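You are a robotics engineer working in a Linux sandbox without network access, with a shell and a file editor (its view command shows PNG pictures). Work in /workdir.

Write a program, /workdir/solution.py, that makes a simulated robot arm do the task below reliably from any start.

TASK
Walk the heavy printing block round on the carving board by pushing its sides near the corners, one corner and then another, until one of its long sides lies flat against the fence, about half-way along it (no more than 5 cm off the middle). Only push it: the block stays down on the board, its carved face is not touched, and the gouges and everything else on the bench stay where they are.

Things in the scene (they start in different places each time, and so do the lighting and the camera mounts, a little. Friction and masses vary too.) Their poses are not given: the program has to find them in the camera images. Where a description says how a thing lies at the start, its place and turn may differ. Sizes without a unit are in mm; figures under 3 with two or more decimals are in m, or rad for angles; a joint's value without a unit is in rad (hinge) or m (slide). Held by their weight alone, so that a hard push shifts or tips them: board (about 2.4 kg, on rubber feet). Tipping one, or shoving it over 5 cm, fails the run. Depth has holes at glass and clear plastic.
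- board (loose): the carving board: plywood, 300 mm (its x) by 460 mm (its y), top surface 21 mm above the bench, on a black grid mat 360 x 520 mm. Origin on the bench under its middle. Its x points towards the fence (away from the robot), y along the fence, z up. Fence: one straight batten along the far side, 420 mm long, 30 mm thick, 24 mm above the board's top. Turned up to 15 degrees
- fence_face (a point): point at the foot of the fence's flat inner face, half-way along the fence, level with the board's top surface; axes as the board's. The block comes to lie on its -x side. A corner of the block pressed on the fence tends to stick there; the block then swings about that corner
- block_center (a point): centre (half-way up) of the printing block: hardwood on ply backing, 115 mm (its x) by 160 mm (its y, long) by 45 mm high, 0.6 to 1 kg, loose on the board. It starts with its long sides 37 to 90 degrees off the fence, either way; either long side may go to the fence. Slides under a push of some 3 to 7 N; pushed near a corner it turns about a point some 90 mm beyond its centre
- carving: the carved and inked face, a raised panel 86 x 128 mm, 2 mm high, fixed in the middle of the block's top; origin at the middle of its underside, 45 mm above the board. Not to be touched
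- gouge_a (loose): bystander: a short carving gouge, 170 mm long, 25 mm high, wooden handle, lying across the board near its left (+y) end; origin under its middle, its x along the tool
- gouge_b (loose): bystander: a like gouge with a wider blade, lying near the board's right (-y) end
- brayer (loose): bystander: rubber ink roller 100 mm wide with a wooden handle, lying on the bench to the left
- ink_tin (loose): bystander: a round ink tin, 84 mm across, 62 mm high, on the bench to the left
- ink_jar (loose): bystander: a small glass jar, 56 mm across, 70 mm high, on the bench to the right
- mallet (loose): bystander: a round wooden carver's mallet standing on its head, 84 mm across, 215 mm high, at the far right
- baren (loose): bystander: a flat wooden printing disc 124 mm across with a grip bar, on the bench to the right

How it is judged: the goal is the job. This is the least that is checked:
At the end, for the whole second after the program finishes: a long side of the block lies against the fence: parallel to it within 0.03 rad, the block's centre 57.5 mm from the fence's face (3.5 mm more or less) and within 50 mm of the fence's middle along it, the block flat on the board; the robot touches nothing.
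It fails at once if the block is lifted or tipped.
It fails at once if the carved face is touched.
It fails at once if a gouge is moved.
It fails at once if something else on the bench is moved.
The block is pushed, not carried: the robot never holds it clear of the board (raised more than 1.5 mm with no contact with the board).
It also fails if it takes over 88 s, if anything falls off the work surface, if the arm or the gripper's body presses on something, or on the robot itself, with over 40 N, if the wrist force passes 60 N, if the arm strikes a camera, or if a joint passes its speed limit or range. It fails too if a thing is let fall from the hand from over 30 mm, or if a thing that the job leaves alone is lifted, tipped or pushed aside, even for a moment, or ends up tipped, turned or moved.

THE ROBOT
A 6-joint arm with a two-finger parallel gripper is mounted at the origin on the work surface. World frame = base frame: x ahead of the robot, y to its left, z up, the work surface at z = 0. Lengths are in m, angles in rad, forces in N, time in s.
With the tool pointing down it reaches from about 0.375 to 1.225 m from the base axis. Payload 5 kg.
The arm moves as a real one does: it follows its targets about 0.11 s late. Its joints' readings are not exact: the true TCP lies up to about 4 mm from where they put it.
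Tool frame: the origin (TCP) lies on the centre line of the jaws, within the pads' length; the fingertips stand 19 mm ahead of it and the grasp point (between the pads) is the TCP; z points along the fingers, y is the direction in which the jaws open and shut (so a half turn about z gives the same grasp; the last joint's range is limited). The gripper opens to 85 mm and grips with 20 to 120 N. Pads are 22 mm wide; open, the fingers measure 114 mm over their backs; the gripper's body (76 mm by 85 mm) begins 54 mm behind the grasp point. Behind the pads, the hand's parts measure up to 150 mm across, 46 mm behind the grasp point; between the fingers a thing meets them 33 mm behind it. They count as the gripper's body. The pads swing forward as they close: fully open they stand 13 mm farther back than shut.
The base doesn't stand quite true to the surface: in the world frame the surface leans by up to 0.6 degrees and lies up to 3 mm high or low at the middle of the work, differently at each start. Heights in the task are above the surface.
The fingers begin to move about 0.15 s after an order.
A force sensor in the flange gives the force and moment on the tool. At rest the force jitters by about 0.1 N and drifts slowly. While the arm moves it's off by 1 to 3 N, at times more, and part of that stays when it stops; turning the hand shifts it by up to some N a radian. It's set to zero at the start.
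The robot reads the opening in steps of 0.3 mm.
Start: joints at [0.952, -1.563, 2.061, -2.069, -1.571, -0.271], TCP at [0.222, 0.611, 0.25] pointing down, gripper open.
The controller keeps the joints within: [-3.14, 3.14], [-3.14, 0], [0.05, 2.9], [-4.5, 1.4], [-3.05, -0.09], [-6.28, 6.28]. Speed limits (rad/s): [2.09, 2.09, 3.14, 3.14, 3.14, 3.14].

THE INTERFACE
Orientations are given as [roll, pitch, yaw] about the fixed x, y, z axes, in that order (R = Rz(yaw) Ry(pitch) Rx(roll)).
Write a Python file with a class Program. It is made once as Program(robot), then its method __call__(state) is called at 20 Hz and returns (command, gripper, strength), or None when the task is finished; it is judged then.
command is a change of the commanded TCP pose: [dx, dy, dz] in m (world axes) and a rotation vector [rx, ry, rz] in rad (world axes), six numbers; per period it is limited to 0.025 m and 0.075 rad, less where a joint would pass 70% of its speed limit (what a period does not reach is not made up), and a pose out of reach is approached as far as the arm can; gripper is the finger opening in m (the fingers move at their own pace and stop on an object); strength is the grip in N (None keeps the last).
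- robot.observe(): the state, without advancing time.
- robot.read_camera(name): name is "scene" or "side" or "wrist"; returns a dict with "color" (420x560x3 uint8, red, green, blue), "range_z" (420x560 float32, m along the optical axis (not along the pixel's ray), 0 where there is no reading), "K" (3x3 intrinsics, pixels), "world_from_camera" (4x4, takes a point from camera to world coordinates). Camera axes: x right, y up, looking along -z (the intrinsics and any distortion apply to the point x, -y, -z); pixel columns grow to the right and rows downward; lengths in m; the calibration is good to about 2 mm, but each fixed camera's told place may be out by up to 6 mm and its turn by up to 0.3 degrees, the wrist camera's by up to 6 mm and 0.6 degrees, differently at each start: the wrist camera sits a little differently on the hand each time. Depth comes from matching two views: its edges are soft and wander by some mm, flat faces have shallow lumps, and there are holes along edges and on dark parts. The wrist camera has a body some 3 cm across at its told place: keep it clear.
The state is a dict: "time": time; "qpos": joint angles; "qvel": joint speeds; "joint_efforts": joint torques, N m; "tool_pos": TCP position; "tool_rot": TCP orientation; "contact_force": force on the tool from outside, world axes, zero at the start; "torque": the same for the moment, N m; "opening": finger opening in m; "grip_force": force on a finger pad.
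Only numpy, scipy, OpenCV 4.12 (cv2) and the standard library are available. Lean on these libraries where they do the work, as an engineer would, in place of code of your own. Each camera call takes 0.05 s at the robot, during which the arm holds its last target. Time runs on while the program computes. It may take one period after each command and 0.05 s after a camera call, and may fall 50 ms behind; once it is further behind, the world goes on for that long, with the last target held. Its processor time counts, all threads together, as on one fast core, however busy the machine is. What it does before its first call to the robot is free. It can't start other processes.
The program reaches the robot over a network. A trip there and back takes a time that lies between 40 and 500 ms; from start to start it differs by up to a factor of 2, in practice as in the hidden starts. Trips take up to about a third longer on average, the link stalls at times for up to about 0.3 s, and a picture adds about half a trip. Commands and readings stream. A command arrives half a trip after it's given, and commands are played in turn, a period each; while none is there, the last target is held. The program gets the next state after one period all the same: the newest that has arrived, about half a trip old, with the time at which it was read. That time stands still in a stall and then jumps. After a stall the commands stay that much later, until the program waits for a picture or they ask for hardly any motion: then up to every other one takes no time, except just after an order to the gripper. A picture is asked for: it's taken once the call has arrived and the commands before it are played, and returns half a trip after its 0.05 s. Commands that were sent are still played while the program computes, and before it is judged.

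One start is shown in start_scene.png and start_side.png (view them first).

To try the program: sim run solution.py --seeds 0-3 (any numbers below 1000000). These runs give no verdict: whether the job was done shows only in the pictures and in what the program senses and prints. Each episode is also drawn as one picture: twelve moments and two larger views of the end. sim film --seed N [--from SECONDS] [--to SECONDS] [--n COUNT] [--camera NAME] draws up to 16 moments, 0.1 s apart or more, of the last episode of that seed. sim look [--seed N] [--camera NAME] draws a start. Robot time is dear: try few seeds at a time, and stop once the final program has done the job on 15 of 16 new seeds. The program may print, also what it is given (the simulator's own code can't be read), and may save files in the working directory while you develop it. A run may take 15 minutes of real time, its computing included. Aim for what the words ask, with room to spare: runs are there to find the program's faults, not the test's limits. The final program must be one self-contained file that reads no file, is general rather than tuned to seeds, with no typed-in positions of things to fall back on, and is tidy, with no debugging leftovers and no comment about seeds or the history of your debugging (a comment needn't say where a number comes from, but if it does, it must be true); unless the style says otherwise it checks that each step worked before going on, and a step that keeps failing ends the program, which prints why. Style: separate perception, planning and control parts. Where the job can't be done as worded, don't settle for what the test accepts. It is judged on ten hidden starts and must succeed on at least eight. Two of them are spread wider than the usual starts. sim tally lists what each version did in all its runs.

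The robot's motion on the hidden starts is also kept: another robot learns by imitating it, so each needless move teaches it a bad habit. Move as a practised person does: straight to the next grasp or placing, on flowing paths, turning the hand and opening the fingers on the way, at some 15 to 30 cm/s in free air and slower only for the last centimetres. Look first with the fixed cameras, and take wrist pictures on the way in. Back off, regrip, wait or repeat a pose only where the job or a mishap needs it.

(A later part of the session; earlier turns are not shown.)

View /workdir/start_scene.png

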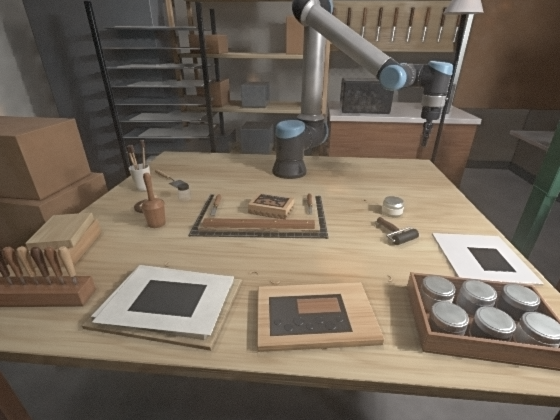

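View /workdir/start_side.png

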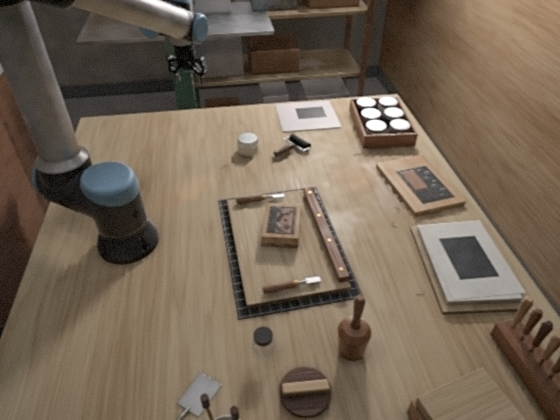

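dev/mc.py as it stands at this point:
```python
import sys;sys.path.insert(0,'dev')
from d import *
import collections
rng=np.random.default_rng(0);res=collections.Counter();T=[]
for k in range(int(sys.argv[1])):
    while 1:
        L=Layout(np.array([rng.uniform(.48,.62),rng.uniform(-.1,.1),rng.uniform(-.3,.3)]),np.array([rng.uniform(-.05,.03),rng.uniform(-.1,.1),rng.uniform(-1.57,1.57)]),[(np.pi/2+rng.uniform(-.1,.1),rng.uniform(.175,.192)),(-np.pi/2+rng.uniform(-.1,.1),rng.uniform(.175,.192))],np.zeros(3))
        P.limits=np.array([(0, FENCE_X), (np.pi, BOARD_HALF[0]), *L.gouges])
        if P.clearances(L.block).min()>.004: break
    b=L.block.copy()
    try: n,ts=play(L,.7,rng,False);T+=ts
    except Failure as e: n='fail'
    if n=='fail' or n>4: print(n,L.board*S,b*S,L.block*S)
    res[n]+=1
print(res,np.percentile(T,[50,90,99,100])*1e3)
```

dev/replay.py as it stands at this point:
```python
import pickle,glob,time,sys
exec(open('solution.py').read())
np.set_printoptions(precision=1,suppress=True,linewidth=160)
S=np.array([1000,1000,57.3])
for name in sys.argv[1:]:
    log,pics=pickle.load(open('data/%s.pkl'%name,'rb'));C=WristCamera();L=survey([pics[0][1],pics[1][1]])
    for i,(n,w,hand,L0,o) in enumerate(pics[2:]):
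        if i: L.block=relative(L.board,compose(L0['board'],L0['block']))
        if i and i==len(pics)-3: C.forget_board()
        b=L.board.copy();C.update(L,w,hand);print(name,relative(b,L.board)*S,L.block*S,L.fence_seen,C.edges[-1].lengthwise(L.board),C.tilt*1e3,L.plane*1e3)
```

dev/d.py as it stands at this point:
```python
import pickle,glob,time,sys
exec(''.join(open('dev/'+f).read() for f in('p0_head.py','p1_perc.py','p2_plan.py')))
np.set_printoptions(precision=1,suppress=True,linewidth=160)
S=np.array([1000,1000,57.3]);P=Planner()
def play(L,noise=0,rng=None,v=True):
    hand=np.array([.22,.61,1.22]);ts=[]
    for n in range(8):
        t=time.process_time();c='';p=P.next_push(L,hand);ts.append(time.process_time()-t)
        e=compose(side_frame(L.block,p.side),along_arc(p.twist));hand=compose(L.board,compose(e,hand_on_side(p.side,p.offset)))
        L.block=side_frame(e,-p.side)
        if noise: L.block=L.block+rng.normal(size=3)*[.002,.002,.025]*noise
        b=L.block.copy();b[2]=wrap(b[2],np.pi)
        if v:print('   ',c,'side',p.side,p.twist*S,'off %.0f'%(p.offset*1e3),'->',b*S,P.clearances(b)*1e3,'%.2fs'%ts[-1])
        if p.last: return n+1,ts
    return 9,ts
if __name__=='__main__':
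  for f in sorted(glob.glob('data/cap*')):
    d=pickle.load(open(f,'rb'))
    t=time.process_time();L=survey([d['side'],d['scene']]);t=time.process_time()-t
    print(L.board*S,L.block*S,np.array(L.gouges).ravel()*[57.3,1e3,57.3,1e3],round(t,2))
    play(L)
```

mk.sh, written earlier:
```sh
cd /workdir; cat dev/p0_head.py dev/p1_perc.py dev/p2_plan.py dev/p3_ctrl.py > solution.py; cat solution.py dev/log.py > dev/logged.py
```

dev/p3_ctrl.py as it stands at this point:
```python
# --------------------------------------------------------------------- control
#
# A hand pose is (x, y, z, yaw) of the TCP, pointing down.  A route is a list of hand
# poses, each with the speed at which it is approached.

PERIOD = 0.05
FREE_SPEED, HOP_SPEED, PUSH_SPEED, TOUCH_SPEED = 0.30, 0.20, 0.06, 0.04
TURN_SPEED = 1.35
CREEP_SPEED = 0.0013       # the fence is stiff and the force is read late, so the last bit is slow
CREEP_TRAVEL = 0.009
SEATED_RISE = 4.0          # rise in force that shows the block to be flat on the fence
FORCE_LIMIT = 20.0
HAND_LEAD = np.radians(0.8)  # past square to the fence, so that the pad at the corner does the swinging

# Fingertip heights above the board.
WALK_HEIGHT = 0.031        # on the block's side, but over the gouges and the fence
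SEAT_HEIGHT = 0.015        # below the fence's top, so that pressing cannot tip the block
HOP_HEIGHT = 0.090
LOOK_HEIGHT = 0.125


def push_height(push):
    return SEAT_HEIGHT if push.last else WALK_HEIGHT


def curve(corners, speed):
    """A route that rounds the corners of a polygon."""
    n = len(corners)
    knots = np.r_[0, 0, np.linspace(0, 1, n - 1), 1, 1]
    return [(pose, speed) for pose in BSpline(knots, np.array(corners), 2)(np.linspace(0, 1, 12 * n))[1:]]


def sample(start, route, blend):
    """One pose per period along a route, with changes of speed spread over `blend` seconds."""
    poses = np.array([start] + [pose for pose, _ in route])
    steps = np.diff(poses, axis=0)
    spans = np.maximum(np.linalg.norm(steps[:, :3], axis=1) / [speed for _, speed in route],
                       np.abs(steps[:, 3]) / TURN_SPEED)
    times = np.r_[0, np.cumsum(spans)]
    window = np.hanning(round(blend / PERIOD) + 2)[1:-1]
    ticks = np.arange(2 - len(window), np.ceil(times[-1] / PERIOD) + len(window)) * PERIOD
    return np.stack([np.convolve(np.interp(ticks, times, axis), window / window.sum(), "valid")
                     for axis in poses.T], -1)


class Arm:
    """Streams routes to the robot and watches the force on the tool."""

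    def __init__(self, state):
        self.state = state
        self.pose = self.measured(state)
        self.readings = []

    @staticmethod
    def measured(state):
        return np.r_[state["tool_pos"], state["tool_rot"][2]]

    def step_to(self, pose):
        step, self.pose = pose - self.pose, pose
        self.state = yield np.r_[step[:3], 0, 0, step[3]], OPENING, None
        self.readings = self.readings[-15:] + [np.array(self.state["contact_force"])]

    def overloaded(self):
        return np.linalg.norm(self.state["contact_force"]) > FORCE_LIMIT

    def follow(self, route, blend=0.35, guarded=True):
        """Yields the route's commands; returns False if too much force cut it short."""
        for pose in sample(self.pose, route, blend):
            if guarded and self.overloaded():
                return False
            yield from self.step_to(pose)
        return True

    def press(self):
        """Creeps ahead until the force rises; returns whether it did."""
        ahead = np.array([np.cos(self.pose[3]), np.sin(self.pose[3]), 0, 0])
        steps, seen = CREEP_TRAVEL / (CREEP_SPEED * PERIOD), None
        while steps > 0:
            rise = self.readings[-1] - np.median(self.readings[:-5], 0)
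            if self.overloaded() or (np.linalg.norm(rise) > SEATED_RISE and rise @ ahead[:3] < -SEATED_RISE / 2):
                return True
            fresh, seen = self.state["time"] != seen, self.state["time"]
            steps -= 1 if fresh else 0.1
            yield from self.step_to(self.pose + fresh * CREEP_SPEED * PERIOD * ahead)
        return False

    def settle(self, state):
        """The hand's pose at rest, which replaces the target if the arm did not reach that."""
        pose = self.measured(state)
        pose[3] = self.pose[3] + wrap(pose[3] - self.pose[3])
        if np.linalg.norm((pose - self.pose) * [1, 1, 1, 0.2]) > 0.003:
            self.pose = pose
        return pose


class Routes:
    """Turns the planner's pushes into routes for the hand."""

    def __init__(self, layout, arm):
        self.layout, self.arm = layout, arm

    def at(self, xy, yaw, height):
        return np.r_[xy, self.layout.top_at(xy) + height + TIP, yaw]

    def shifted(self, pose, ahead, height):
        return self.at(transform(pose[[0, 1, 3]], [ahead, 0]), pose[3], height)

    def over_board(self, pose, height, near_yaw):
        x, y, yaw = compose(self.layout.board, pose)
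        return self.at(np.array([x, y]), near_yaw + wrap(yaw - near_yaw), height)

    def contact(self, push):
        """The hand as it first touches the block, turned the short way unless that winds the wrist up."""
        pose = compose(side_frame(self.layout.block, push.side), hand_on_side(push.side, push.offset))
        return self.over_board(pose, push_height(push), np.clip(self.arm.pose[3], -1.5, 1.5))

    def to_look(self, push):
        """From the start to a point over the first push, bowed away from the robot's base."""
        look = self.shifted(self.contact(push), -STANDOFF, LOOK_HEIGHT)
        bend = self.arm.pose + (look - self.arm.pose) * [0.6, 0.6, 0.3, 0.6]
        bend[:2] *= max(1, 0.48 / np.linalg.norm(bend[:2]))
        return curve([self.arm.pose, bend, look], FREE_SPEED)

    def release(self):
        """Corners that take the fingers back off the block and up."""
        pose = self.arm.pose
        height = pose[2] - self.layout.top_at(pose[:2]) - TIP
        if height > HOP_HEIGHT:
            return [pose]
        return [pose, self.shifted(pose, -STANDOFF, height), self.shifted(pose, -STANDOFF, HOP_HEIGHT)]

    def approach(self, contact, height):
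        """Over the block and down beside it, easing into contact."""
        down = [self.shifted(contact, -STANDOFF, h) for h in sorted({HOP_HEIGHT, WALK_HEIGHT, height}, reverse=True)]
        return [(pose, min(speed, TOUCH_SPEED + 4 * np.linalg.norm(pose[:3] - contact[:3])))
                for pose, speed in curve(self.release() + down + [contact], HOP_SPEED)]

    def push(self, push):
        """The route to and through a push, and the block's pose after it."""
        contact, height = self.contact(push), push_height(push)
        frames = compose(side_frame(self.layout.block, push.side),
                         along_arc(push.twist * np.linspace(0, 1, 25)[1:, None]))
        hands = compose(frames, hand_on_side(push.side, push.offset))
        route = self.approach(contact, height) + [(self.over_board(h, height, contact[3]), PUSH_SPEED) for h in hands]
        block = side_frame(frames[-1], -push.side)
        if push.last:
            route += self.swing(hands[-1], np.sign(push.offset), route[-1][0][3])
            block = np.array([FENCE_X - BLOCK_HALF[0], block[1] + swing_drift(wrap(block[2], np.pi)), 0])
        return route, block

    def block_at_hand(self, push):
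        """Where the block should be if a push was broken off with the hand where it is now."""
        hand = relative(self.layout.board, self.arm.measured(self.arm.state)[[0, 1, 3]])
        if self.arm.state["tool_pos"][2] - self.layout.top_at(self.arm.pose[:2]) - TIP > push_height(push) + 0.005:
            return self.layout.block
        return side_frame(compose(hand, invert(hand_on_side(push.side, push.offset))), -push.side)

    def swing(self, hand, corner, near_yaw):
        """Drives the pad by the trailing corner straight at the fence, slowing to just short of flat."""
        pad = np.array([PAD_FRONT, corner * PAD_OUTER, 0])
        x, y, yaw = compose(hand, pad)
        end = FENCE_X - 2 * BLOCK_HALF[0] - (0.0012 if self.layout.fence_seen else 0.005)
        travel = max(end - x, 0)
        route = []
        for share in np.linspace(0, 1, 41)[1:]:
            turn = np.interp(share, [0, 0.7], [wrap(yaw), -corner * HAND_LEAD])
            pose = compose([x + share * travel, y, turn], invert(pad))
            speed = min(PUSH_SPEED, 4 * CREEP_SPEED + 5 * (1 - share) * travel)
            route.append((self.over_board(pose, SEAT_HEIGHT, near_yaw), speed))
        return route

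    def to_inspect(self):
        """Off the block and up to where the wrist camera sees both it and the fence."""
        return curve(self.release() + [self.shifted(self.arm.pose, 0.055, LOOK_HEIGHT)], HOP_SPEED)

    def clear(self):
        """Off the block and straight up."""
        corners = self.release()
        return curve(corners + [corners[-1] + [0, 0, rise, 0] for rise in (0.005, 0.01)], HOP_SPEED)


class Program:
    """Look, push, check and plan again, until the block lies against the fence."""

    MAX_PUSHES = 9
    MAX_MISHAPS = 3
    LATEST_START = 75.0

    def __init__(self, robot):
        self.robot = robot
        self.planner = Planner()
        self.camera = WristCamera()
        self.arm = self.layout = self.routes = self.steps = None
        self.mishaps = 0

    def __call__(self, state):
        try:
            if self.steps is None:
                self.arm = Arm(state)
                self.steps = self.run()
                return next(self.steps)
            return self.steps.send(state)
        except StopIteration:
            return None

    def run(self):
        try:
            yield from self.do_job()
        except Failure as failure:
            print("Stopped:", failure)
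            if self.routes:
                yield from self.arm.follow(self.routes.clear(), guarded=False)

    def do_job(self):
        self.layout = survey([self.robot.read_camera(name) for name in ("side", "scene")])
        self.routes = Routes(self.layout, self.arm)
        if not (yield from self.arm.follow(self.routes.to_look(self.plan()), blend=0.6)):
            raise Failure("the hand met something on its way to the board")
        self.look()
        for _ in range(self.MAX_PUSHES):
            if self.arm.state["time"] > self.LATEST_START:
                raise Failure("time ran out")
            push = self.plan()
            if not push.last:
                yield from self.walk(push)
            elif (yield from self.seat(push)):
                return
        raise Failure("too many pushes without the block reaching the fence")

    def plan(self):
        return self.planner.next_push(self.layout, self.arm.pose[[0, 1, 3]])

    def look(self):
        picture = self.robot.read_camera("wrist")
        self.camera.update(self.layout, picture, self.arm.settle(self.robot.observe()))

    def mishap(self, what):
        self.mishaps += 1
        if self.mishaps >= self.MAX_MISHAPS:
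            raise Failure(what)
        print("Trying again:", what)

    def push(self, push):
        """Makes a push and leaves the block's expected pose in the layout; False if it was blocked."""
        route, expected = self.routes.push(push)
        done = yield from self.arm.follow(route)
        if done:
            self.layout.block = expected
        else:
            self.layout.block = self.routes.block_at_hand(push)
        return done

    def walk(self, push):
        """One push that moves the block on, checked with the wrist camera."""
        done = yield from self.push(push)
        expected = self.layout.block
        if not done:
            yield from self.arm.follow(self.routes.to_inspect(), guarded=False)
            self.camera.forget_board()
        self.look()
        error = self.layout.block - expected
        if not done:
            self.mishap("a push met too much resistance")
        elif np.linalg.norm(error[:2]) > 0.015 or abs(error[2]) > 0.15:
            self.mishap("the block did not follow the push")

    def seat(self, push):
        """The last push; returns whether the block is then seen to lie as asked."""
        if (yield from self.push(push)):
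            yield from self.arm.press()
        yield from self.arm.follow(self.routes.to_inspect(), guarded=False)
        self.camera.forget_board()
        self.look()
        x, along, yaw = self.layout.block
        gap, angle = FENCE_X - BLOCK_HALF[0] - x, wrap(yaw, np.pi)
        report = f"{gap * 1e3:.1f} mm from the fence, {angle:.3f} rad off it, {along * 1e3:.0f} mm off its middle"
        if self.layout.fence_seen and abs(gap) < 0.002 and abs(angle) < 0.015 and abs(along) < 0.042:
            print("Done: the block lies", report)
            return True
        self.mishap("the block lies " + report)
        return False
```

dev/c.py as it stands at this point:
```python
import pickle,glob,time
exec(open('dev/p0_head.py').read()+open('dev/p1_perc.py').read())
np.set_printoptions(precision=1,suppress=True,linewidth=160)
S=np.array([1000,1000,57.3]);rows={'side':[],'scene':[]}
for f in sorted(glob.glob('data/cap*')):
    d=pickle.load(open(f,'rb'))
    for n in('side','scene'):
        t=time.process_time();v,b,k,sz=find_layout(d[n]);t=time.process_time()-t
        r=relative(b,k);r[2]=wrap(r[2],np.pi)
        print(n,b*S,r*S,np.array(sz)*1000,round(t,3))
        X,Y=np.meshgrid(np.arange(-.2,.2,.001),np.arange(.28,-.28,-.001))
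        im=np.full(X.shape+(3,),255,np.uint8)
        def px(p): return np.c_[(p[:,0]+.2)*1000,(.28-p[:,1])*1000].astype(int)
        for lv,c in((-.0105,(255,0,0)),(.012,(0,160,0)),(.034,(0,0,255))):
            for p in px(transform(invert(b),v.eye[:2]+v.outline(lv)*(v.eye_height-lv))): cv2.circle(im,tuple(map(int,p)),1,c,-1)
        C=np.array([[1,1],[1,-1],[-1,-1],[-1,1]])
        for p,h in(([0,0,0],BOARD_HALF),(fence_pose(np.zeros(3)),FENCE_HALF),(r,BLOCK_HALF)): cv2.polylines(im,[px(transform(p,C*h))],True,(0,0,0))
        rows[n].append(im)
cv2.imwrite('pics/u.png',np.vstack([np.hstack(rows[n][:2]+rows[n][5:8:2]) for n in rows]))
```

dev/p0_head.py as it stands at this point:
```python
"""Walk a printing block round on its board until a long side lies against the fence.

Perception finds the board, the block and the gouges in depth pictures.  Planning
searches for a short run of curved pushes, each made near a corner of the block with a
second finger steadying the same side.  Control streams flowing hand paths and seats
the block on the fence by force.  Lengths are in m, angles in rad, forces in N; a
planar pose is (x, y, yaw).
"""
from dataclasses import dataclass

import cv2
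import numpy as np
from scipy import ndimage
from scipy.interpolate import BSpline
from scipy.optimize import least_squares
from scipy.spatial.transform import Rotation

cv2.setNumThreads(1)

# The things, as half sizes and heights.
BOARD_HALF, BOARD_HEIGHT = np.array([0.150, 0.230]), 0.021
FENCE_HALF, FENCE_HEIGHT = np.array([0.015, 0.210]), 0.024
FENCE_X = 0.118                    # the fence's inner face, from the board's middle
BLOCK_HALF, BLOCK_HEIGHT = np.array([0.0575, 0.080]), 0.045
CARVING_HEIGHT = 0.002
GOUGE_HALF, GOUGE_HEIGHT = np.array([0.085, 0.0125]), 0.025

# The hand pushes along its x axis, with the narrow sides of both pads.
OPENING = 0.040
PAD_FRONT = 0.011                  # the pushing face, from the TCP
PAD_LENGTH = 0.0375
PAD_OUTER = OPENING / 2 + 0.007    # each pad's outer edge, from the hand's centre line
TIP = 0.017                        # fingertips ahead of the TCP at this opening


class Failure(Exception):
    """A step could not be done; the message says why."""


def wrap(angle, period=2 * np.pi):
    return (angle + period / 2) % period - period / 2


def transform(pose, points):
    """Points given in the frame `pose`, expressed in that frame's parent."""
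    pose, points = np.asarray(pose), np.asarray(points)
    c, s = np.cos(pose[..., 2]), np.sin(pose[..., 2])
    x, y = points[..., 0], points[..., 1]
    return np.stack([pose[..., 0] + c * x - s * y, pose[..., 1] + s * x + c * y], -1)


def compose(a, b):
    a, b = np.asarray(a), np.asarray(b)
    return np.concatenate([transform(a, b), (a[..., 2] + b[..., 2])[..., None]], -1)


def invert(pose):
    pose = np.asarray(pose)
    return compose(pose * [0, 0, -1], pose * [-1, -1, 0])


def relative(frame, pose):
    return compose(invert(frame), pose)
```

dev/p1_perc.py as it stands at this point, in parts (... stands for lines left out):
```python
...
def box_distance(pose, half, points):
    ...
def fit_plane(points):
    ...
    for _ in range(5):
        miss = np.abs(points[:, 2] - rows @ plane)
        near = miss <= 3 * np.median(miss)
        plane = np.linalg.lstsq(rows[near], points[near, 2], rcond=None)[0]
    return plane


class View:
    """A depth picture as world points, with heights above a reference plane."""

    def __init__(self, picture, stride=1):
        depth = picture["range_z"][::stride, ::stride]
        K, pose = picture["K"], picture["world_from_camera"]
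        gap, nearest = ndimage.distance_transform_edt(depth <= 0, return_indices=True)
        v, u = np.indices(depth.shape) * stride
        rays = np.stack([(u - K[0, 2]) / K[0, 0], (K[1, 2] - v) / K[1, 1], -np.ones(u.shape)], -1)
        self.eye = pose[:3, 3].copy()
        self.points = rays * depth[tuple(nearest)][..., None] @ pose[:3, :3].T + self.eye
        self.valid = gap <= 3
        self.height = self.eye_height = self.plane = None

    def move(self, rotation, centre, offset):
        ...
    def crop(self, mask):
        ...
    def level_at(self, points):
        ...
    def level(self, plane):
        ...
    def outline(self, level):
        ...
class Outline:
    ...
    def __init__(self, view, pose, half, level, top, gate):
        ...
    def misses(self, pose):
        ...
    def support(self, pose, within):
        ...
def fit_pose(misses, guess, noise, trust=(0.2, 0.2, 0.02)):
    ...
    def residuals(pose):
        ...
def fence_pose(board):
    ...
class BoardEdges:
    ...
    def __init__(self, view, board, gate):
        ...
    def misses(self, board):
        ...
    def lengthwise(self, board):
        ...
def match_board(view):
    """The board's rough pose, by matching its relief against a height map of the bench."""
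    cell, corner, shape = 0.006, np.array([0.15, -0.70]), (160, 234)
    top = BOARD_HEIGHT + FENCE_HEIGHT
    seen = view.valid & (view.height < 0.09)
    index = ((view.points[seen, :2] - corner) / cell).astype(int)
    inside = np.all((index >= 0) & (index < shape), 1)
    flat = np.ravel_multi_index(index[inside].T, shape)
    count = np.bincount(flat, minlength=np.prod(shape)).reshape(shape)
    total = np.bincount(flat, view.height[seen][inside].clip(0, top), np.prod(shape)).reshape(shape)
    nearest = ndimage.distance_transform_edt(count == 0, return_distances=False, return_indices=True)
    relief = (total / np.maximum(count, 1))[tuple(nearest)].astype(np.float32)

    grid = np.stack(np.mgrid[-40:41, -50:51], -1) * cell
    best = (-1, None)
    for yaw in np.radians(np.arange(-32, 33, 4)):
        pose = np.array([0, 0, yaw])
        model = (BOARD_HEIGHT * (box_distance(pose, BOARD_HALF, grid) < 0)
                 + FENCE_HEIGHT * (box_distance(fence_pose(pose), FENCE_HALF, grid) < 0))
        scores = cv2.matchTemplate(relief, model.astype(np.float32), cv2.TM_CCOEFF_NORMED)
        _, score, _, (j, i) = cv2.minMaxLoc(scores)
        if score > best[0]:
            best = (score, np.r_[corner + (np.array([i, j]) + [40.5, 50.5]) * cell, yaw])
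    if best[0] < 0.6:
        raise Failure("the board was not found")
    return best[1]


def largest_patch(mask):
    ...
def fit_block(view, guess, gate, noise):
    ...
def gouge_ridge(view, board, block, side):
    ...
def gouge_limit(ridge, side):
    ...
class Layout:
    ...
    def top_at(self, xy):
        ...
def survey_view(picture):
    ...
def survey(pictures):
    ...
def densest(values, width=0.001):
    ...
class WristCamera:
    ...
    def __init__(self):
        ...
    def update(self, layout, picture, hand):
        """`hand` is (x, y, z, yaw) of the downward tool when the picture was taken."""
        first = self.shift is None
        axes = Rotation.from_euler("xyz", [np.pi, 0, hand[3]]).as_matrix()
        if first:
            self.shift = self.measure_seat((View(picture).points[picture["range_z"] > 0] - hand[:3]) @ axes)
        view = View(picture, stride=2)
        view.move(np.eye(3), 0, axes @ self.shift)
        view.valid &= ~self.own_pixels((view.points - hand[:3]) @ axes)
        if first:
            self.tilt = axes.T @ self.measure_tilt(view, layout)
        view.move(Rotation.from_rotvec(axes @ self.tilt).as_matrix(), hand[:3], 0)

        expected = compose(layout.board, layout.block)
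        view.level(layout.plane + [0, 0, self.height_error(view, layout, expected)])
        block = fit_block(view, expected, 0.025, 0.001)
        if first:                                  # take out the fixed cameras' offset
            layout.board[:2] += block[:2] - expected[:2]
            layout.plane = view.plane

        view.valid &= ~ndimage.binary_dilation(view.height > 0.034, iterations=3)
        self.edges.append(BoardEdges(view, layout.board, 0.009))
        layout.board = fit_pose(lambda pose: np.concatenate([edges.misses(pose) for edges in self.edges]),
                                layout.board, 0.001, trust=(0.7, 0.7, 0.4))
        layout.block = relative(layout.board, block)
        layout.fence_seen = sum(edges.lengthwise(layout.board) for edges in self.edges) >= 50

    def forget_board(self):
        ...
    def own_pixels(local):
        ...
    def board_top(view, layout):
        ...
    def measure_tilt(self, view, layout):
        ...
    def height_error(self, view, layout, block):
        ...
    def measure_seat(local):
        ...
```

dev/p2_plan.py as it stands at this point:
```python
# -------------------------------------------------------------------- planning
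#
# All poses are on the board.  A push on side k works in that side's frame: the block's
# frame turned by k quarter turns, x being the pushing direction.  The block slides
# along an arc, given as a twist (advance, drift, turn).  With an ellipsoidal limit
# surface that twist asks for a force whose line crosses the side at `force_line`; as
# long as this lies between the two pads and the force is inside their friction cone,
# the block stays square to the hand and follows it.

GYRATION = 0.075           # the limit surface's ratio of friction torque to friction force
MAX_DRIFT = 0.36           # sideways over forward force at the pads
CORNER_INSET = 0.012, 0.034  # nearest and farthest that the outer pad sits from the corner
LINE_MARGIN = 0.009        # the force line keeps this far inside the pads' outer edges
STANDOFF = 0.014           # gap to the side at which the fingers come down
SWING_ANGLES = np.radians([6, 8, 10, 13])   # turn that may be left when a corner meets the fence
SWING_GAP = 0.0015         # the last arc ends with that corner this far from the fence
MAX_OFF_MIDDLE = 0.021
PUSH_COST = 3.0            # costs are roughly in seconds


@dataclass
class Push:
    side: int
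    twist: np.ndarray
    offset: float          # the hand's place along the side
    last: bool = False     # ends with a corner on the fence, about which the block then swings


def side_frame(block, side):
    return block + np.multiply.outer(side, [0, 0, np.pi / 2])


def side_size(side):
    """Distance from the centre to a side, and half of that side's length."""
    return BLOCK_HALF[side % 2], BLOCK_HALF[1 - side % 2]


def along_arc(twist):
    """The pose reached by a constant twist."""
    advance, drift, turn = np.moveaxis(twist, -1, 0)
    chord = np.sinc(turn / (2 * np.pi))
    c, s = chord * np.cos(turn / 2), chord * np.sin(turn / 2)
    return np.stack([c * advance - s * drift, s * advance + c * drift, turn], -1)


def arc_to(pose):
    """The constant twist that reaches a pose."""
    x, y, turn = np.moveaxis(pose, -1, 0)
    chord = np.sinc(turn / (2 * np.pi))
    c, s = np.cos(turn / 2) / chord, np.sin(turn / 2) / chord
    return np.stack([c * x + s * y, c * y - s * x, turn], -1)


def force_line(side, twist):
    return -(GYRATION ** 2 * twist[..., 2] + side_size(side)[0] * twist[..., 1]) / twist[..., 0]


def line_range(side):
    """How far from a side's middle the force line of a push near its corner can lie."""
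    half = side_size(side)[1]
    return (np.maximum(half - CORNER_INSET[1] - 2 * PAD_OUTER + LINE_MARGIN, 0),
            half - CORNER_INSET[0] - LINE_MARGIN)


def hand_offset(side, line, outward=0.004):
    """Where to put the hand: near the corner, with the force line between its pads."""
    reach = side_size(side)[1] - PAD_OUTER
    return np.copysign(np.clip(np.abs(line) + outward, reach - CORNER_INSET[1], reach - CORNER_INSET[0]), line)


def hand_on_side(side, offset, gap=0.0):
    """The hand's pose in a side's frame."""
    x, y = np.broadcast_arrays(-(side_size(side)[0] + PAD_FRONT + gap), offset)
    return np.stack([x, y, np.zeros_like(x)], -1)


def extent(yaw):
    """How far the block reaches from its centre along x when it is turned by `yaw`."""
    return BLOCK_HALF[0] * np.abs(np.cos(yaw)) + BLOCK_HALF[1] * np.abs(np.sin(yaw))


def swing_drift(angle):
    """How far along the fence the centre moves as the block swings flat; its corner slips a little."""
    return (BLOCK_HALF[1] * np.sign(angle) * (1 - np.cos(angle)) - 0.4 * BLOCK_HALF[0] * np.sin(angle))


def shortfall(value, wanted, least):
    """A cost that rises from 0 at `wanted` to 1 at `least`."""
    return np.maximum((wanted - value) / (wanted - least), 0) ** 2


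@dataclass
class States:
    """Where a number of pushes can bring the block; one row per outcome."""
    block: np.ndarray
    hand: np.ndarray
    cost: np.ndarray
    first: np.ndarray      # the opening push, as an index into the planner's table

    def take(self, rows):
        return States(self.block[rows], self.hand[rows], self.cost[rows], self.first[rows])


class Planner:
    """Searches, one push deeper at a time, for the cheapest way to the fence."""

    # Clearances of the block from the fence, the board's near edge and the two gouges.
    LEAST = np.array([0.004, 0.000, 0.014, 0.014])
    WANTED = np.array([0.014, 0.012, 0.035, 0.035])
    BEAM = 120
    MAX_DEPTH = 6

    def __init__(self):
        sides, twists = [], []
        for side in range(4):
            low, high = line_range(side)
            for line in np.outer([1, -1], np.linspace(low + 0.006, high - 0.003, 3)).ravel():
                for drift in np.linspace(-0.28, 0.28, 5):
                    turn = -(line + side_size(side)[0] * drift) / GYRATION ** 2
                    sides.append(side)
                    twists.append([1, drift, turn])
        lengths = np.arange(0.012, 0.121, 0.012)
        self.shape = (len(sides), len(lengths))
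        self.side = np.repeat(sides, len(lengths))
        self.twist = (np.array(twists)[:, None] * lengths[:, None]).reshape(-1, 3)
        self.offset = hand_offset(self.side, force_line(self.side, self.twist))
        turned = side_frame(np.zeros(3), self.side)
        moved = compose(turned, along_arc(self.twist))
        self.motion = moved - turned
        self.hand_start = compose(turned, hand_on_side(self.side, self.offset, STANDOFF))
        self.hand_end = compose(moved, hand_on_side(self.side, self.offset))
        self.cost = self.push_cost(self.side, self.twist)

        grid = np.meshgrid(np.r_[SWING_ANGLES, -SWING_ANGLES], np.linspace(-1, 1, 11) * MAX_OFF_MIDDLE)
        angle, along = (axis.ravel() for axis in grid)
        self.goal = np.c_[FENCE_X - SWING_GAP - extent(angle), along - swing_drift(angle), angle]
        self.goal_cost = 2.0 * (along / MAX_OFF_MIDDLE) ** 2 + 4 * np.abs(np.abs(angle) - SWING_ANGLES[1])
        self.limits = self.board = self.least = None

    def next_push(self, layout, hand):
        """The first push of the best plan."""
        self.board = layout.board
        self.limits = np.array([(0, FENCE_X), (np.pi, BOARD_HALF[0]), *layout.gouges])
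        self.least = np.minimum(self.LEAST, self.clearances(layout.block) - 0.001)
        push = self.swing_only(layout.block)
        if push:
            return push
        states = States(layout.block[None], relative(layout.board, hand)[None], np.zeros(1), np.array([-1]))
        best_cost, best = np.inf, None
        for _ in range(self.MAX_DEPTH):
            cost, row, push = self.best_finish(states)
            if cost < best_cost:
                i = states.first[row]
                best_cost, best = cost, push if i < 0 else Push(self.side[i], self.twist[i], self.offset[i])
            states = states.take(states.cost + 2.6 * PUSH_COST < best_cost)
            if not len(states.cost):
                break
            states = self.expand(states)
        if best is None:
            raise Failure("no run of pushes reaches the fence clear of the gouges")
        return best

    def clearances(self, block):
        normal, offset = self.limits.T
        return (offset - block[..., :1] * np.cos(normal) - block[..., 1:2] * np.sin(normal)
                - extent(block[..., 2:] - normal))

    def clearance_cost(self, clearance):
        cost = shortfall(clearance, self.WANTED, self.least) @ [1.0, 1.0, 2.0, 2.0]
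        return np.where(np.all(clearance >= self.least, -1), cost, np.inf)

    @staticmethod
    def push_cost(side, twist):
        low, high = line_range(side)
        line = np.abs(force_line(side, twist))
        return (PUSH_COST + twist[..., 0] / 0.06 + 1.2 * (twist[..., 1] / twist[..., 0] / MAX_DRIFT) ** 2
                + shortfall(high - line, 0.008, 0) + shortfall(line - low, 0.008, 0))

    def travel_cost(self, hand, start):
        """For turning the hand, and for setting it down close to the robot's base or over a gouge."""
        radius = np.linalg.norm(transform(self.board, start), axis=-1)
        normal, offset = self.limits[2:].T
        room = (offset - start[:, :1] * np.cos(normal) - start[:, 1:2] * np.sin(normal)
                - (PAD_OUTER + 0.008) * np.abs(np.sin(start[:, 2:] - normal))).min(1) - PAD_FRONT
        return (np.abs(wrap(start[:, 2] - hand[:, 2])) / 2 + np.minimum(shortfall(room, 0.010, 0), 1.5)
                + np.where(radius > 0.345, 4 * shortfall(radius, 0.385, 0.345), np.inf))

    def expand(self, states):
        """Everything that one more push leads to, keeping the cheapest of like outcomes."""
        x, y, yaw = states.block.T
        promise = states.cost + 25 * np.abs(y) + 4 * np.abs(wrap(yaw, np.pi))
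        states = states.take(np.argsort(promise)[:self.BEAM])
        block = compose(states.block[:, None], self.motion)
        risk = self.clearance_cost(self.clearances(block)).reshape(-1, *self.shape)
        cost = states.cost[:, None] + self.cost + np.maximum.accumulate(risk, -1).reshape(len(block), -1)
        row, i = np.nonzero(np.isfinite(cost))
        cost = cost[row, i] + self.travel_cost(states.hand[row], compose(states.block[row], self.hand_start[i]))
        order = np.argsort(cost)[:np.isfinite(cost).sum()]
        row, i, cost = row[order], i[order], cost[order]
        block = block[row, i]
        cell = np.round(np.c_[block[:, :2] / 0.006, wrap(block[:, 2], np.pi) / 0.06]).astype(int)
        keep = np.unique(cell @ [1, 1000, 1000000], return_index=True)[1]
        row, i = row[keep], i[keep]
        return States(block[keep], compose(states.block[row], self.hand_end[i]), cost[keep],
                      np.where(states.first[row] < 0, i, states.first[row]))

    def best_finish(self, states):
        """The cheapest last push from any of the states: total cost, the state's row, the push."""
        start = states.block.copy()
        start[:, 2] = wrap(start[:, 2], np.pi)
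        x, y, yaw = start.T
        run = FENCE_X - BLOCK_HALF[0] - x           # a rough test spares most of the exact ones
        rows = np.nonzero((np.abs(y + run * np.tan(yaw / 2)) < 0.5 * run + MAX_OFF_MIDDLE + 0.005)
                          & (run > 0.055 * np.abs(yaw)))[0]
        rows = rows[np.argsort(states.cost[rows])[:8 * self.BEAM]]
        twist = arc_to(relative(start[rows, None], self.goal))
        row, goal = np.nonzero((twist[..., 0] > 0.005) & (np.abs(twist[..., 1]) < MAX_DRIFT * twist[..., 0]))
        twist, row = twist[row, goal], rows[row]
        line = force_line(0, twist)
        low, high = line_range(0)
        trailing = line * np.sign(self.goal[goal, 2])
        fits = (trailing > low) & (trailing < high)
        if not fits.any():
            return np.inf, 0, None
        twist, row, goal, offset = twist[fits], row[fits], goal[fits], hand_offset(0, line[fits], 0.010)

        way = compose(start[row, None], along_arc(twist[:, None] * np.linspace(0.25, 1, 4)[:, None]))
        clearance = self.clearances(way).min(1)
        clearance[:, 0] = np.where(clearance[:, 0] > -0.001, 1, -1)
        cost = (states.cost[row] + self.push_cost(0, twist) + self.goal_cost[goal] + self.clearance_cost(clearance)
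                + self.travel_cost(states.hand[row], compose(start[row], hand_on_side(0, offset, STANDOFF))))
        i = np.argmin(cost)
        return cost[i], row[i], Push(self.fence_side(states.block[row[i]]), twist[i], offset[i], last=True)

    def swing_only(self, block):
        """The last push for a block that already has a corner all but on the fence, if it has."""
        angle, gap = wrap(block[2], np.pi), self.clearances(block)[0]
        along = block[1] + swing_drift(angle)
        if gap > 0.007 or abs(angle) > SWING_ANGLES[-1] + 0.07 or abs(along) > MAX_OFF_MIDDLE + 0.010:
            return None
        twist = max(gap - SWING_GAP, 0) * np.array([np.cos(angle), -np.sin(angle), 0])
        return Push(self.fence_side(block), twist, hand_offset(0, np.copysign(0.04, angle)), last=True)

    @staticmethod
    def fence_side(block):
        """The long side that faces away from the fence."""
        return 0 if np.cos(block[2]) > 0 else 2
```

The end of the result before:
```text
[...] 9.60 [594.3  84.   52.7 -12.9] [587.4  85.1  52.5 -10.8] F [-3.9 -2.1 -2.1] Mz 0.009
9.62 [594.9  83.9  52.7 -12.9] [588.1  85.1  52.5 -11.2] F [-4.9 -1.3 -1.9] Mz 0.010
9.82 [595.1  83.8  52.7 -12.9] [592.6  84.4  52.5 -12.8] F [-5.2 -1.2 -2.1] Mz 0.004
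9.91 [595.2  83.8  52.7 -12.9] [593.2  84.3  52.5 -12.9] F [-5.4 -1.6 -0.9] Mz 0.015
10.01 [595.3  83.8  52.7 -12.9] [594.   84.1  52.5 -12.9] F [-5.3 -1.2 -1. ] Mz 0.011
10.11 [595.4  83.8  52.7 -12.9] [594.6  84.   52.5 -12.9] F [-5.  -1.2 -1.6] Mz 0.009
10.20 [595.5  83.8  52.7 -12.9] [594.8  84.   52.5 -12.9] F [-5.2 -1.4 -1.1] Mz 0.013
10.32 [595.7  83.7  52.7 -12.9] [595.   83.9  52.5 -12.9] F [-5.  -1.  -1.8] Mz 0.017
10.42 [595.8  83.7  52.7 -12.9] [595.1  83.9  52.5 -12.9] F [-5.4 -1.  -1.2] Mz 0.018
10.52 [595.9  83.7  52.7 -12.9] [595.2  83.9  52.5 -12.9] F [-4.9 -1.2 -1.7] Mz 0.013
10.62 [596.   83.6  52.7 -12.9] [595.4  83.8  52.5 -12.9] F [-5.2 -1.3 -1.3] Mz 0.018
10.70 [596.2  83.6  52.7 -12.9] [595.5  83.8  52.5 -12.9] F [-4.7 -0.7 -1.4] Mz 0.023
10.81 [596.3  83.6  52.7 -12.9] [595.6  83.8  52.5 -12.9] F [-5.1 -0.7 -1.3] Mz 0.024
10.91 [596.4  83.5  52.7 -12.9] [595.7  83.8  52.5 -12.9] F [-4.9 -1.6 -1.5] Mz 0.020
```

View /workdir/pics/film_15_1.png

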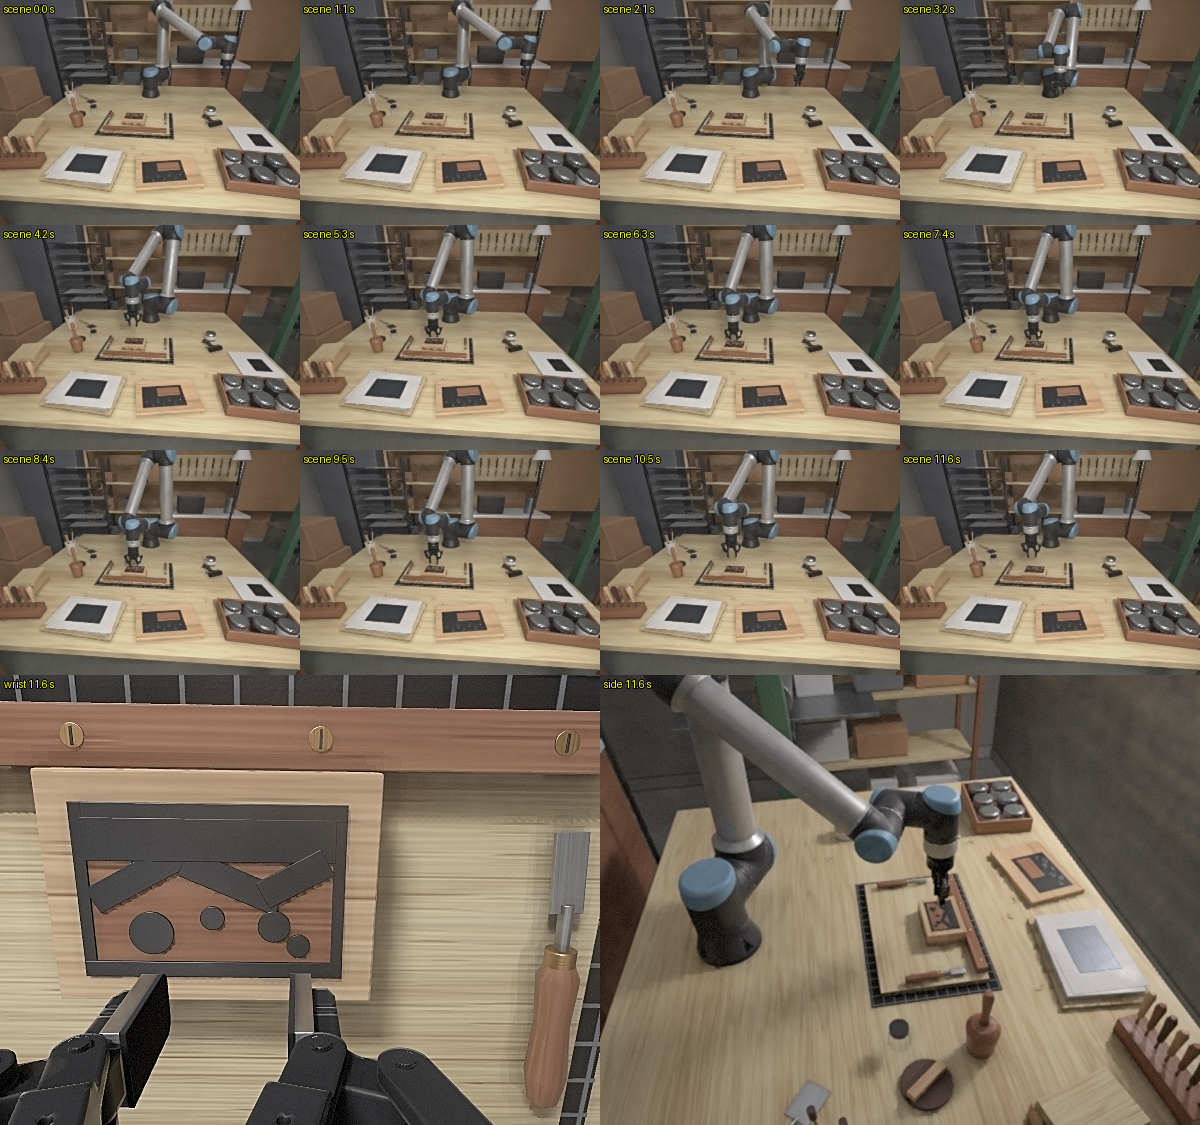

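```bash
cd /workdir; python3 - <<'E'
def sub(s,a,b,new):
    i=s.index(a);j=s.index(b,i) if b else len(s);return s[:i]+new+s[j:]
s=open('dev/p3_ctrl.py').read()
s=s.replace("CREEP_SPEED = 0.0013","CREEP_SPEED = 0.0018").replace("FORCE_LIMIT = 20.0","BLOCKED_RISE = 18.0        # rise in force that breaks off any move")
s=s.replace("        self.readings = []\n","        self.readings = deque([np.array(state[\"contact_force\"])] * 16, maxlen=16)\n")
s=sub(s,"        self.readings = self.readings[-15:]","    def follow",'''        self.readings.append(np.array(self.state["contact_force"]))

    def force_rise(self):
        """The change in force over the last half second; the sensor's zero wanders as the hand turns."""
        return self.readings[-1] - np.median(list(self.readings)[:-5], 0)

''')
s=s.replace("if guarded and self.overloaded():","if guarded and np.linalg.norm(self.force_rise()) > BLOCKED_RISE:")
s=sub(s,"            rise = self.readings[-1]","                return True",'''            rise = self.force_rise()
            if np.linalg.norm(rise) > SEATED_RISE and rise @ ahead[:3] < -SEATED_RISE / 2:
''')
s=s.replace("(0.0012 if","(0.001 if").replace("4 * CREEP_SPEED + 5","3 * CREEP_SPEED + 5")
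s=sub(s,"    def release(self)","    def push(self, push)",'''    def leave_for(self, corners):
        """Straight back until the pads are unloaded, then up and on round the given corners."""
        pose = self.arm.pose
        height = pose[2] - self.layout.top_at(pose[:2]) - TIP
        if height > HOP_HEIGHT:
            return curve([pose] + corners, HOP_SPEED)
        free, back = self.shifted(pose, -0.004, height), self.shifted(pose, -STANDOFF, height)
        return [(free, TOUCH_SPEED)] + curve([free, back, self.shifted(back, 0, HOP_HEIGHT)] + corners, HOP_SPEED)

    def approach(self, contact, height):
        """Over the block and down beside it, easing into contact."""
        levels = sorted({HOP_HEIGHT, WALK_HEIGHT, height}, reverse=True)
        route = self.leave_for([self.shifted(contact, -STANDOFF, level) for level in levels] + [contact])
        return [(pose, min(speed, TOUCH_SPEED + 4 * np.linalg.norm(pose[:3] - contact[:3])))
                for pose, speed in route]

''')
s=sub(s,"        return curve(self.release() + [self.shifted","class Program",'''        return self.leave_for([self.shifted(self.arm.pose, 0.055, LOOK_HEIGHT)])

    def clear(self):
        """Off the block and straight up."""
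        return self.leave_for([self.arm.pose + [0, 0, rise, 0] for rise in (0.08, 0.09)])


''')
open('dev/p3_ctrl.py','w').write(s)
s=open('dev/p0_head.py').read()
s=s.replace("from dataclasses","from collections import deque\nfrom dataclasses")
open('dev/p0_head.py','w').write(s)
s=open('dev/p1_perc.py').read()
s=s.replace("np.array([0.15, -0.70])","np.array([0.10, -0.70])")
open('dev/p1_perc.py','w').write(s)
s=open('dev/p2_plan.py').read()
s=s.replace("def travel_cost(self, hand, start):","def travel_cost(self, hand, start, low=False):")
s=s.replace('''        return (np.abs(wrap(start[:, 2] - hand[:, 2])) / 2 + np.minimum(shortfall(room, 0.010, 0), 1.5)
                + np.where(radius > 0.345, 4 * shortfall(radius, 0.385, 0.345), np.inf))
''','''        cost = (np.abs(wrap(start[:, 2] - hand[:, 2])) / 2 + 4 * shortfall(radius, 0.385, 0.345)
                + np.minimum(shortfall(room, 0.010, 0), 1.5))
        return np.where((radius > 0.345) & (room > (0.012 if low else -np.inf)), cost, np.inf)
''')
s=s.replace('''        cost = (states.cost[row] + self.push_cost(0, twist) + self.goal_cost[goal] + self.clearance_cost(clearance)
                + self.travel_cost(states.hand[row], compose(start[row], hand_on_side(0, offset, STANDOFF))))''','''        hand = compose(start[row], hand_on_side(0, offset, STANDOFF))
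        cost = (states.cost[row] + self.push_cost(0, twist) + self.goal_cost[goal]
                + self.clearance_cost(clearance) + self.travel_cost(states.hand[row], hand, low=True))''')
open('dev/p2_plan.py','w').write(s)
E
sh dev/mk.sh; export OMP_NUM_THREADS=1 OPENBLAS_NUM_THREADS=1; python3 dev/mc.py 400; sim run dev/logged.py --seeds 4-9
```

```text
Counter({2: 266, 1: 130, 3: 4}) [  1.   15.6  96.5 686.5]
seed 4: ran (13.39 s, 0.53 s of it while the program computed)
  peaks (forces smoothed over 0.04 s; joint_speed as a share of its limit): {'wrist_N': 15.56, 'joint_speed': 0.34}
  printed:
    t0.0 plan from [-24.  -47.8  41.3] side 0 [ 86.2  11.8 -33.3] off 40 LAST cpu 0.00
       look exp [-24.  -47.8  41.3] got [-23.6 -48.6  41.5] dboard [ 2.8  6.2 -0.1] fence True clear [ 45.5  30.4 134.2  33.5] cpu 0.38 (array([-0.3,  0.4, -4.5]), array([-6.8,  1.5,  0. ]))
    t4.0 plan from [-23.6 -48.6  41.5] side 0 [ 86.2  12.5 -33.5] off 40 LAST cpu 0.00
       press True t 8.4+2.1 cmd 3.8 meas 3.0 F0 [-1.4  8.9  1.3] F [-4.1  9.3  4.3]
       look exp [60.5 -4.2  0. ] got [ 61.2 -10.8  -0.1] dboard [0.6 0.  0. ] fence True clear [ -0.8 153.6 115.1  89.3] cpu 0.06 
    Done: the block lies -0.7 mm from the fence, -0.001 rad off it, -11 mm off its middle
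    run_381634 t 11.7
seed 5: ran (18.78 s, 0.68 s of it while the program computed)
  peaks (forces smoothed over 0.04 s; joint_speed as a share of its limit): {'wrist_N': 16.13, 'joint_speed': 0.43}
  printed:
    t0.0 plan from [-35.4 -15.2  71.7] side 0 [ 72.  -10.1  47. ] off -41  cpu 0.02
       look exp [-35.4 -15.2  71.7] got [-36.2 -13.   70.5] dboard [ 1.9  3.2 -0.5] fence True clear [ 59.6  19.2 110.8  97.3] cpu 0.33 (array([-4.6, -1.5, -1.8]), array([-1.7, -7.3, -0. ]))
    t4.3 plan from [-36.2 -13.   70.5] side 0 [ 72.  -10.1  47. ] off -41  cpu 0.03
       look exp [-31.3  57.5 -62.5] got [-31.9  56.6 -63. ] dboard [ 0.1 -0.  -0.1] fence True clear [ 52.5  20.7  46.6 152.4] cpu 0.10 
    t7.9 plan from [-31.9  56.6 -63. ] side 2 [103.6  -1.4  55. ] off -41 LAST cpu 0.00
       press True t 14.8+1.2 cmd 2.1 meas 1.5 F0 [ 0.7 -3.7  2.2] F [-4.4 -4.6  6.4]
       look exp [60.5 -0.   0. ] got [61.4  3.6  0.1] dboard [-2.4  1.9 -0.1] fence True clear [ -1.  153.8 105.8 113.5] cpu 0.07 
    Done: the block lies -0.9 mm from the fence, 0.002 rad off it, 4 mm off its middle
    run_342948 t 17.2083
seed 6: ran (15.72 s, 0.75 s of it while the program computed)
  peaks (forces smoothed over 0.04 s; joint_speed as a share of its limit): {'wrist_N': 13.36, 'joint_speed': 0.47}
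  printed:
    t0.0 plan from [-31.6 -44.1 -12.2] side 3 [ 60.    0.  -12.1] off 19  cpu 0.01
       look exp [-31.6 -44.1 -12.2] got [-28.5 -41.1 -13.7] dboard [-2.4  4.3  0. ] fence True clear [ 71.7  46.7 141.3  53.8] cpu 0.66 (array([-0.6, -1.9,  5.1]), array([-10.6,  -2.8,  -0. ]))
    t4.0 plan from [-28.5 -41.1 -13.7] side 3 [ 60.    0.  -12.1] off 19  cpu 0.01
       look exp [ -8.3  15.3 -25.8] got [ -8.2  14.1 -25.5] dboard [-0.4 -0.   0.1] fence True clear [ 39.9  55.5  77.6 103.3] cpu 0.06 
    t6.8 plan from [ -8.2  14.1 -25.5] side 2 [59.2  0.5 17.5] off -39 LAST cpu 0.00
       press True t 11.1+1.8 cmd 3.0 meas 2.2 F0 [ 0.7 -6.9  0.3] F [-3.3 -8.4  3.5]
       look exp [60.5 -0.   0. ] got [61.4  6.1  0.1] dboard [-2.1  0.6  0.1] fence True clear [ -1.  153.8  91.  111.7] cpu 0.10 
    Done: the block lies -0.9 mm from the fence, 0.001 rad off it, 6 mm off its middle
    run_367791 t 14.075
seed 7: ran (14.22 s, 0.44 s of it while the program computed)
  peaks (forces smoothed over 0.04 s; joint_speed as a share of its limit): {'wrist_N': 19.37, 'joint_speed': 0.48}
  printed:
    t0.0 plan from [ 7.5 57.9 11.8] side 3 [60.   0.   3.7] off -10  cpu 0.01
       look exp [ 7.5 57.9 11.8] got [ 7.4 58.3 10.5] dboard [ 3.8 -3.2  0.4] fence True clear [ 39.5  86.3  35.9 156.8] cpu 0.16 (array([1.5, 0.7, 2.2]), array([6.3, 9.1, 0. ]))
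    t3.5 plan from [ 7.4 58.3 10.5] side 3 [60.   8.4  5.2] off -19  cpu 0.01
       look exp [29.1  1.8 15.7] got [30.5  1.2 15.9] dboard [0.1 0.  0.1] fence True clear [ 10.2 103.3  89.2  95. ] cpu 0.06 
    t6.1 plan from [30.5  1.2 15.9] side 0 [18.7  1.6 -7.9] off 41 LAST cpu 0.00
       press True t 9.8+1.4 cmd 2.5 meas 1.7 F0 [-3.8 -2.6  2.1] F [-6.3 -2.2  5.3]
       look exp [60.5  4.2  0. ] got [61.1  1.9  0. ] dboard [ 0.4 -0.  -0.1] fence True clear [ -0.7 153.6 100.7 103.9] cpu 0.06 
    Done: the block lies -0.6 mm from the fence, 0.001 rad off it, 2 mm off its middle
    run_336798 t 12.325
seed 8: ran (10.62 s, 0.41 s of it while the program computed)
  peaks (forces smoothed over 0.04 s; joint_speed as a share of its limit): {'wrist_N': 18.0, 'joint_speed': 0.3}
  printed:
    t0.0 plan from [16.6 -5.9  9.5] side 0 [32.  -0.7 -1.5] off 19 LAST cpu 0.00
       look exp [16.6 -5.9  9.5] got [19.  -5.5  8.9] dboard [-3.5  5.1 -0.3] fence True clear [ 29.9  99.8 102.9  90.9] cpu 0.21 (array([2.1, 3.1, 2. ]), array([-3.4,  6. ,  0. ]))
    t3.3 plan from [19.  -5.5  8.9] side 0 [32.1 -0.9 -2.9] off 20 LAST cpu 0.00
       press True t 6.2+1.6 cmd 2.9 meas 2.0 F0 [-6.7  9.1  2.9] F [-9.7 10.   5.5]
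       look exp [60.5 -4.2  0. ] got [61.2 -7.6  0. ] dboard [ 0.6 -0.  -0.1] fence True clear [ -0.7 153.7 112.2  92.9] cpu 0.07 
    Done: the block lies -0.7 mm from the fence, 0.000 rad off it, -8 mm off its middle
    run_378500 t 8.8917
seed 9: ran (11.16 s, 0.29 s of it while the program computed)
  peaks (forces smoothed over 0.04 s; joint_speed as a share of its limit): {'wrist_N': 14.02, 'joint_speed': 0.34}
  printed:
    t0.0 plan from [  3.3  39.5 -18.2] side 2 [ 51.9 -14.1  12.2] off -19 LAST cpu 0.00
       look exp [  3.3  39.5 -18.2] got [  5.1  38.3 -19.7] dboard [ 0.4 -5.5 -0.4] fence True clear [ 31.8  74.   49.2 117.3] cpu 0.25 (array([ 0.7, -1.5,  2.5]), array([ 0.2, -1.9, -0. ]))
    t3.4 plan from [  5.1  38.3 -19.7] side 2 [ 47.9 -12.9  11.7] off -19 LAST cpu 0.00
       press True t 6.4+2.0 cmd 3.6 meas 2.9 F0 [-5.9 -5.   0. ] F [-10.2  -5.8   3.4]
       look exp [60.5 16.8  0. ] got [61.3 23.7  0.1] dboard [ 1.5 -0.  -0. ] fence True clear [ -0.9 153.7  72.  109.3] cpu 0.08 
    Done: the block lies -0.8 mm from the fence, 0.001 rad off it, 24 mm off its middle
    run_380399 t 9.5667
seed 4 drawn, picture: /workdir/pics/film_21_4.png
seed 5 drawn, picture: /workdir/pics/film_21_5.png
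seed 6 drawn, picture: /workdir/pics/film_21_6.png
seed 7 drawn, picture: /workdir/pics/film_21_7.png
seed 8 drawn, picture: /workdir/pics/film_21_8.png
seed 9 drawn, picture: /workdir/pics/film_21_9.png
6 run
```

```bash
cd /workdir; python3 - <<'E'
def sub(s,a,b,new):
    i=s.index(a);j=s.index(b,i) if b else len(s);return s[:i]+new+s[j:]
s=open('dev/p2_plan.py').read()
s=s.replace("CORNER_INSET = 0.012, 0.034","CORNER_INSET = 0.012, 0.026")
open('dev/p2_plan.py','w').write(s)
s=open('dev/p1_perc.py').read()
s=sub(s,'class View:','        self.valid = gap','''def back_project(picture, v, u, depth):
    """World points for pixels (row v, column u) at the given depths."""
    K, pose = picture["K"], picture["world_from_camera"]
    rays = np.stack([(u - K[0, 2]) / K[0, 0], (K[1, 2] - v) / K[1, 1], -np.ones(u.shape)], -1)
    return (rays * depth[..., None]) @ pose[:3, :3].T + pose[:3, 3]


class View:
    """A depth picture as world points, with heights above a reference plane."""

    def __init__(self, picture, stride=1):
        depth = picture["range_z"][::stride, ::stride]
        gap, nearest = ndimage.distance_transform_edt(depth <= 0, return_indices=True)
        v, u = np.indices(depth.shape) * stride
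        self.eye = picture["world_from_camera"][:3, 3].copy()
        self.points = back_project(picture, v, u, depth[tuple(nearest)])
''')
s=s.replace('''            self.shift = self.measure_seat((View(picture).points[picture["range_z"] > 0] - hand[:3]) @ axes)
''','''            depth = picture["range_z"]
            close = np.nonzero((depth > 0) & (depth < 0.18))
            self.shift = self.measure_seat((back_project(picture, *close, depth[close]) - hand[:3]) @ axes)
''')
open('dev/p1_perc.py','w').write(s)
E
sh dev/mk.sh; export OMP_NUM_THREADS=1 OPENBLAS_NUM_THREADS=1; python3 dev/mc.py 500; python3 dev/replay.py run_380399 run_336798
cat > dev/rec.py <<'E'
import sys;sys.path.insert(0,'dev')
from d import *
for b in ([.061,.045,0],[.061,-.06,0.003],[.056,.0,0.],[.057,.036,0.03],[.05,.03,-.06],[.04,.095,0],[.02,.0,.9],[.035,-.08,1.57]):
    L=Layout(np.array([.55,0,0]),np.array(b,float),[(np.pi/2,.182),(-np.pi/2,.182)],np.zeros(3));print(b)
    try: play(L)
    except Failure as e: print(e)
E
python3 dev/rec.py; sim tally | tail -3
```

```text
Counter({2: 335, 1: 162, 3: 3}) [  1.1  12.5  95.7 226.4]
run_380399 [ 0.4 -5.6 -0.4] [  5.1  38.3 160.3] True 206 [ 0.2 -2.1 -0. ] [-7.4  0.5 24.5]
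run_380399 [ 1.6 -0.  -0.1] [61.3 23.7  0.1] True 425 [ 0.2 -2.1 -0. ] [-7.4  0.5 24.5]
run_336798 [ 4.  -3.4  0.4] [ 7.4 58.3 10.5] True 306 [6.6 9.5 0. ] [ 2.7  8.2 21.3]
run_336798 [0.1 0.  0.1] [30.4  1.3 15.9] True 91 [6.6 9.5 0. ] [ 2.7  8.2 21.3]
run_336798 [ 0.4 -0.  -0.1] [61.1  2.1  0. ] True 447 [6.6 9.5 0. ] [ 2.7  8.2 21.3]
[0.061, 0.045, 0]
     side 2 [84.  23.5 16.6] off -40 -> [-18.4   9.7  16.6] [58.5 53.6 79.2 98.6] 0.05s
     side 0 [ 65.6 -13.2  -8.6] off 34 -> [48.4 10.8  8. ] [  1.5 130.4  84.  105.6] 0.00s
[0.061, -0.06, 0.003]
     side 1 [60.  16.8  6.8] off -19 -> [40.5 -1.2  7. ] [ 10.7 123.7  96.8  94.4] 0.00s
     side 0 [10.3 -2.2 -1. ] off 32 -> [51.  -2.2  6. ] [  1.5 135.4  98.7  94.2] 0.00s
[0.056, 0.0, 0.0]
     side 0 [ 3. -0.  0.] off 41 -> [59.  0.  0.] [  1.5 151.5 102.  102. ] 0.00s
[0.057, 0.036, 0.03]
     side 2 [60.  16.8 11.9] off -40 -> [-0.1 11.4 13.6] [ 43.5  75.2  79.3 102.1] 0.01s
     side 0 [47.6 -9.7 -5.6] off 33 -> [48.4 10.8  8. ] [  1.5 130.4  84.  105.6] 0.00s
[0.05, 0.03, -0.06]
     side 3 [24.  -6.7 10.3] off -19 -> [44.   5.8  6.9] [  7.3 127.4  89.9 101.5] 0.01s
     side 0 [ 6.9 -0.5 -0.9] off 27 -> [51.   6.2  6. ] [  1.5 135.4  90.3 102.6] 0.00s
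[0.04, 0.095, 0]
     side 3 [ 96.    0.  -19.3] off 19 -> [ 24.    0.8 -19.3] [13.3 93.3 86.7 88.3] 0.00s
     side 0 [24.6  2.6 11.3] off -41 -> [48.4 -2.4 -8. ] [  1.5 130.4  97.2  92.4] 0.00s
[0.02, 0.0, 0.9]
     side 2 [ 36.   0. -13.] off 40 -> [ -5.4 -25.4  38.6] [ 28.6  49.8 109.   58.2] 0.01s
     side 0 [ 61.1   4.4 -30.6] off 41 -> [48.4  2.4  8. ] [  1.5 130.4  92.4  97.2] 0.00s
[0.035, -0.08, 1.57]
     side 1 [ 60.    0.  -12.1] off 19 -> [-24.6 -73.7  77.9] [ 52.3  35.2 182.6  35.3] 0.00s
     side 0 [115.1   9.6 -69.9] off 41 -> [48.4  6.6  8. ] [  1.5 130.4  88.2 101.4] 0.00s
version 6, dev/logged.py: 3 runs, on seeds 0-2; peak wrist force 14 N, highest fall 0 mm, largest shift of a thing to be left alone 0 mm
version 7, dev/logged.py: 6 runs, on seeds 4-9; peak wrist force 19 N, highest fall 0 mm, largest shift of a thing to be left alone 0 mm
The program as it stands hasn't run.
```

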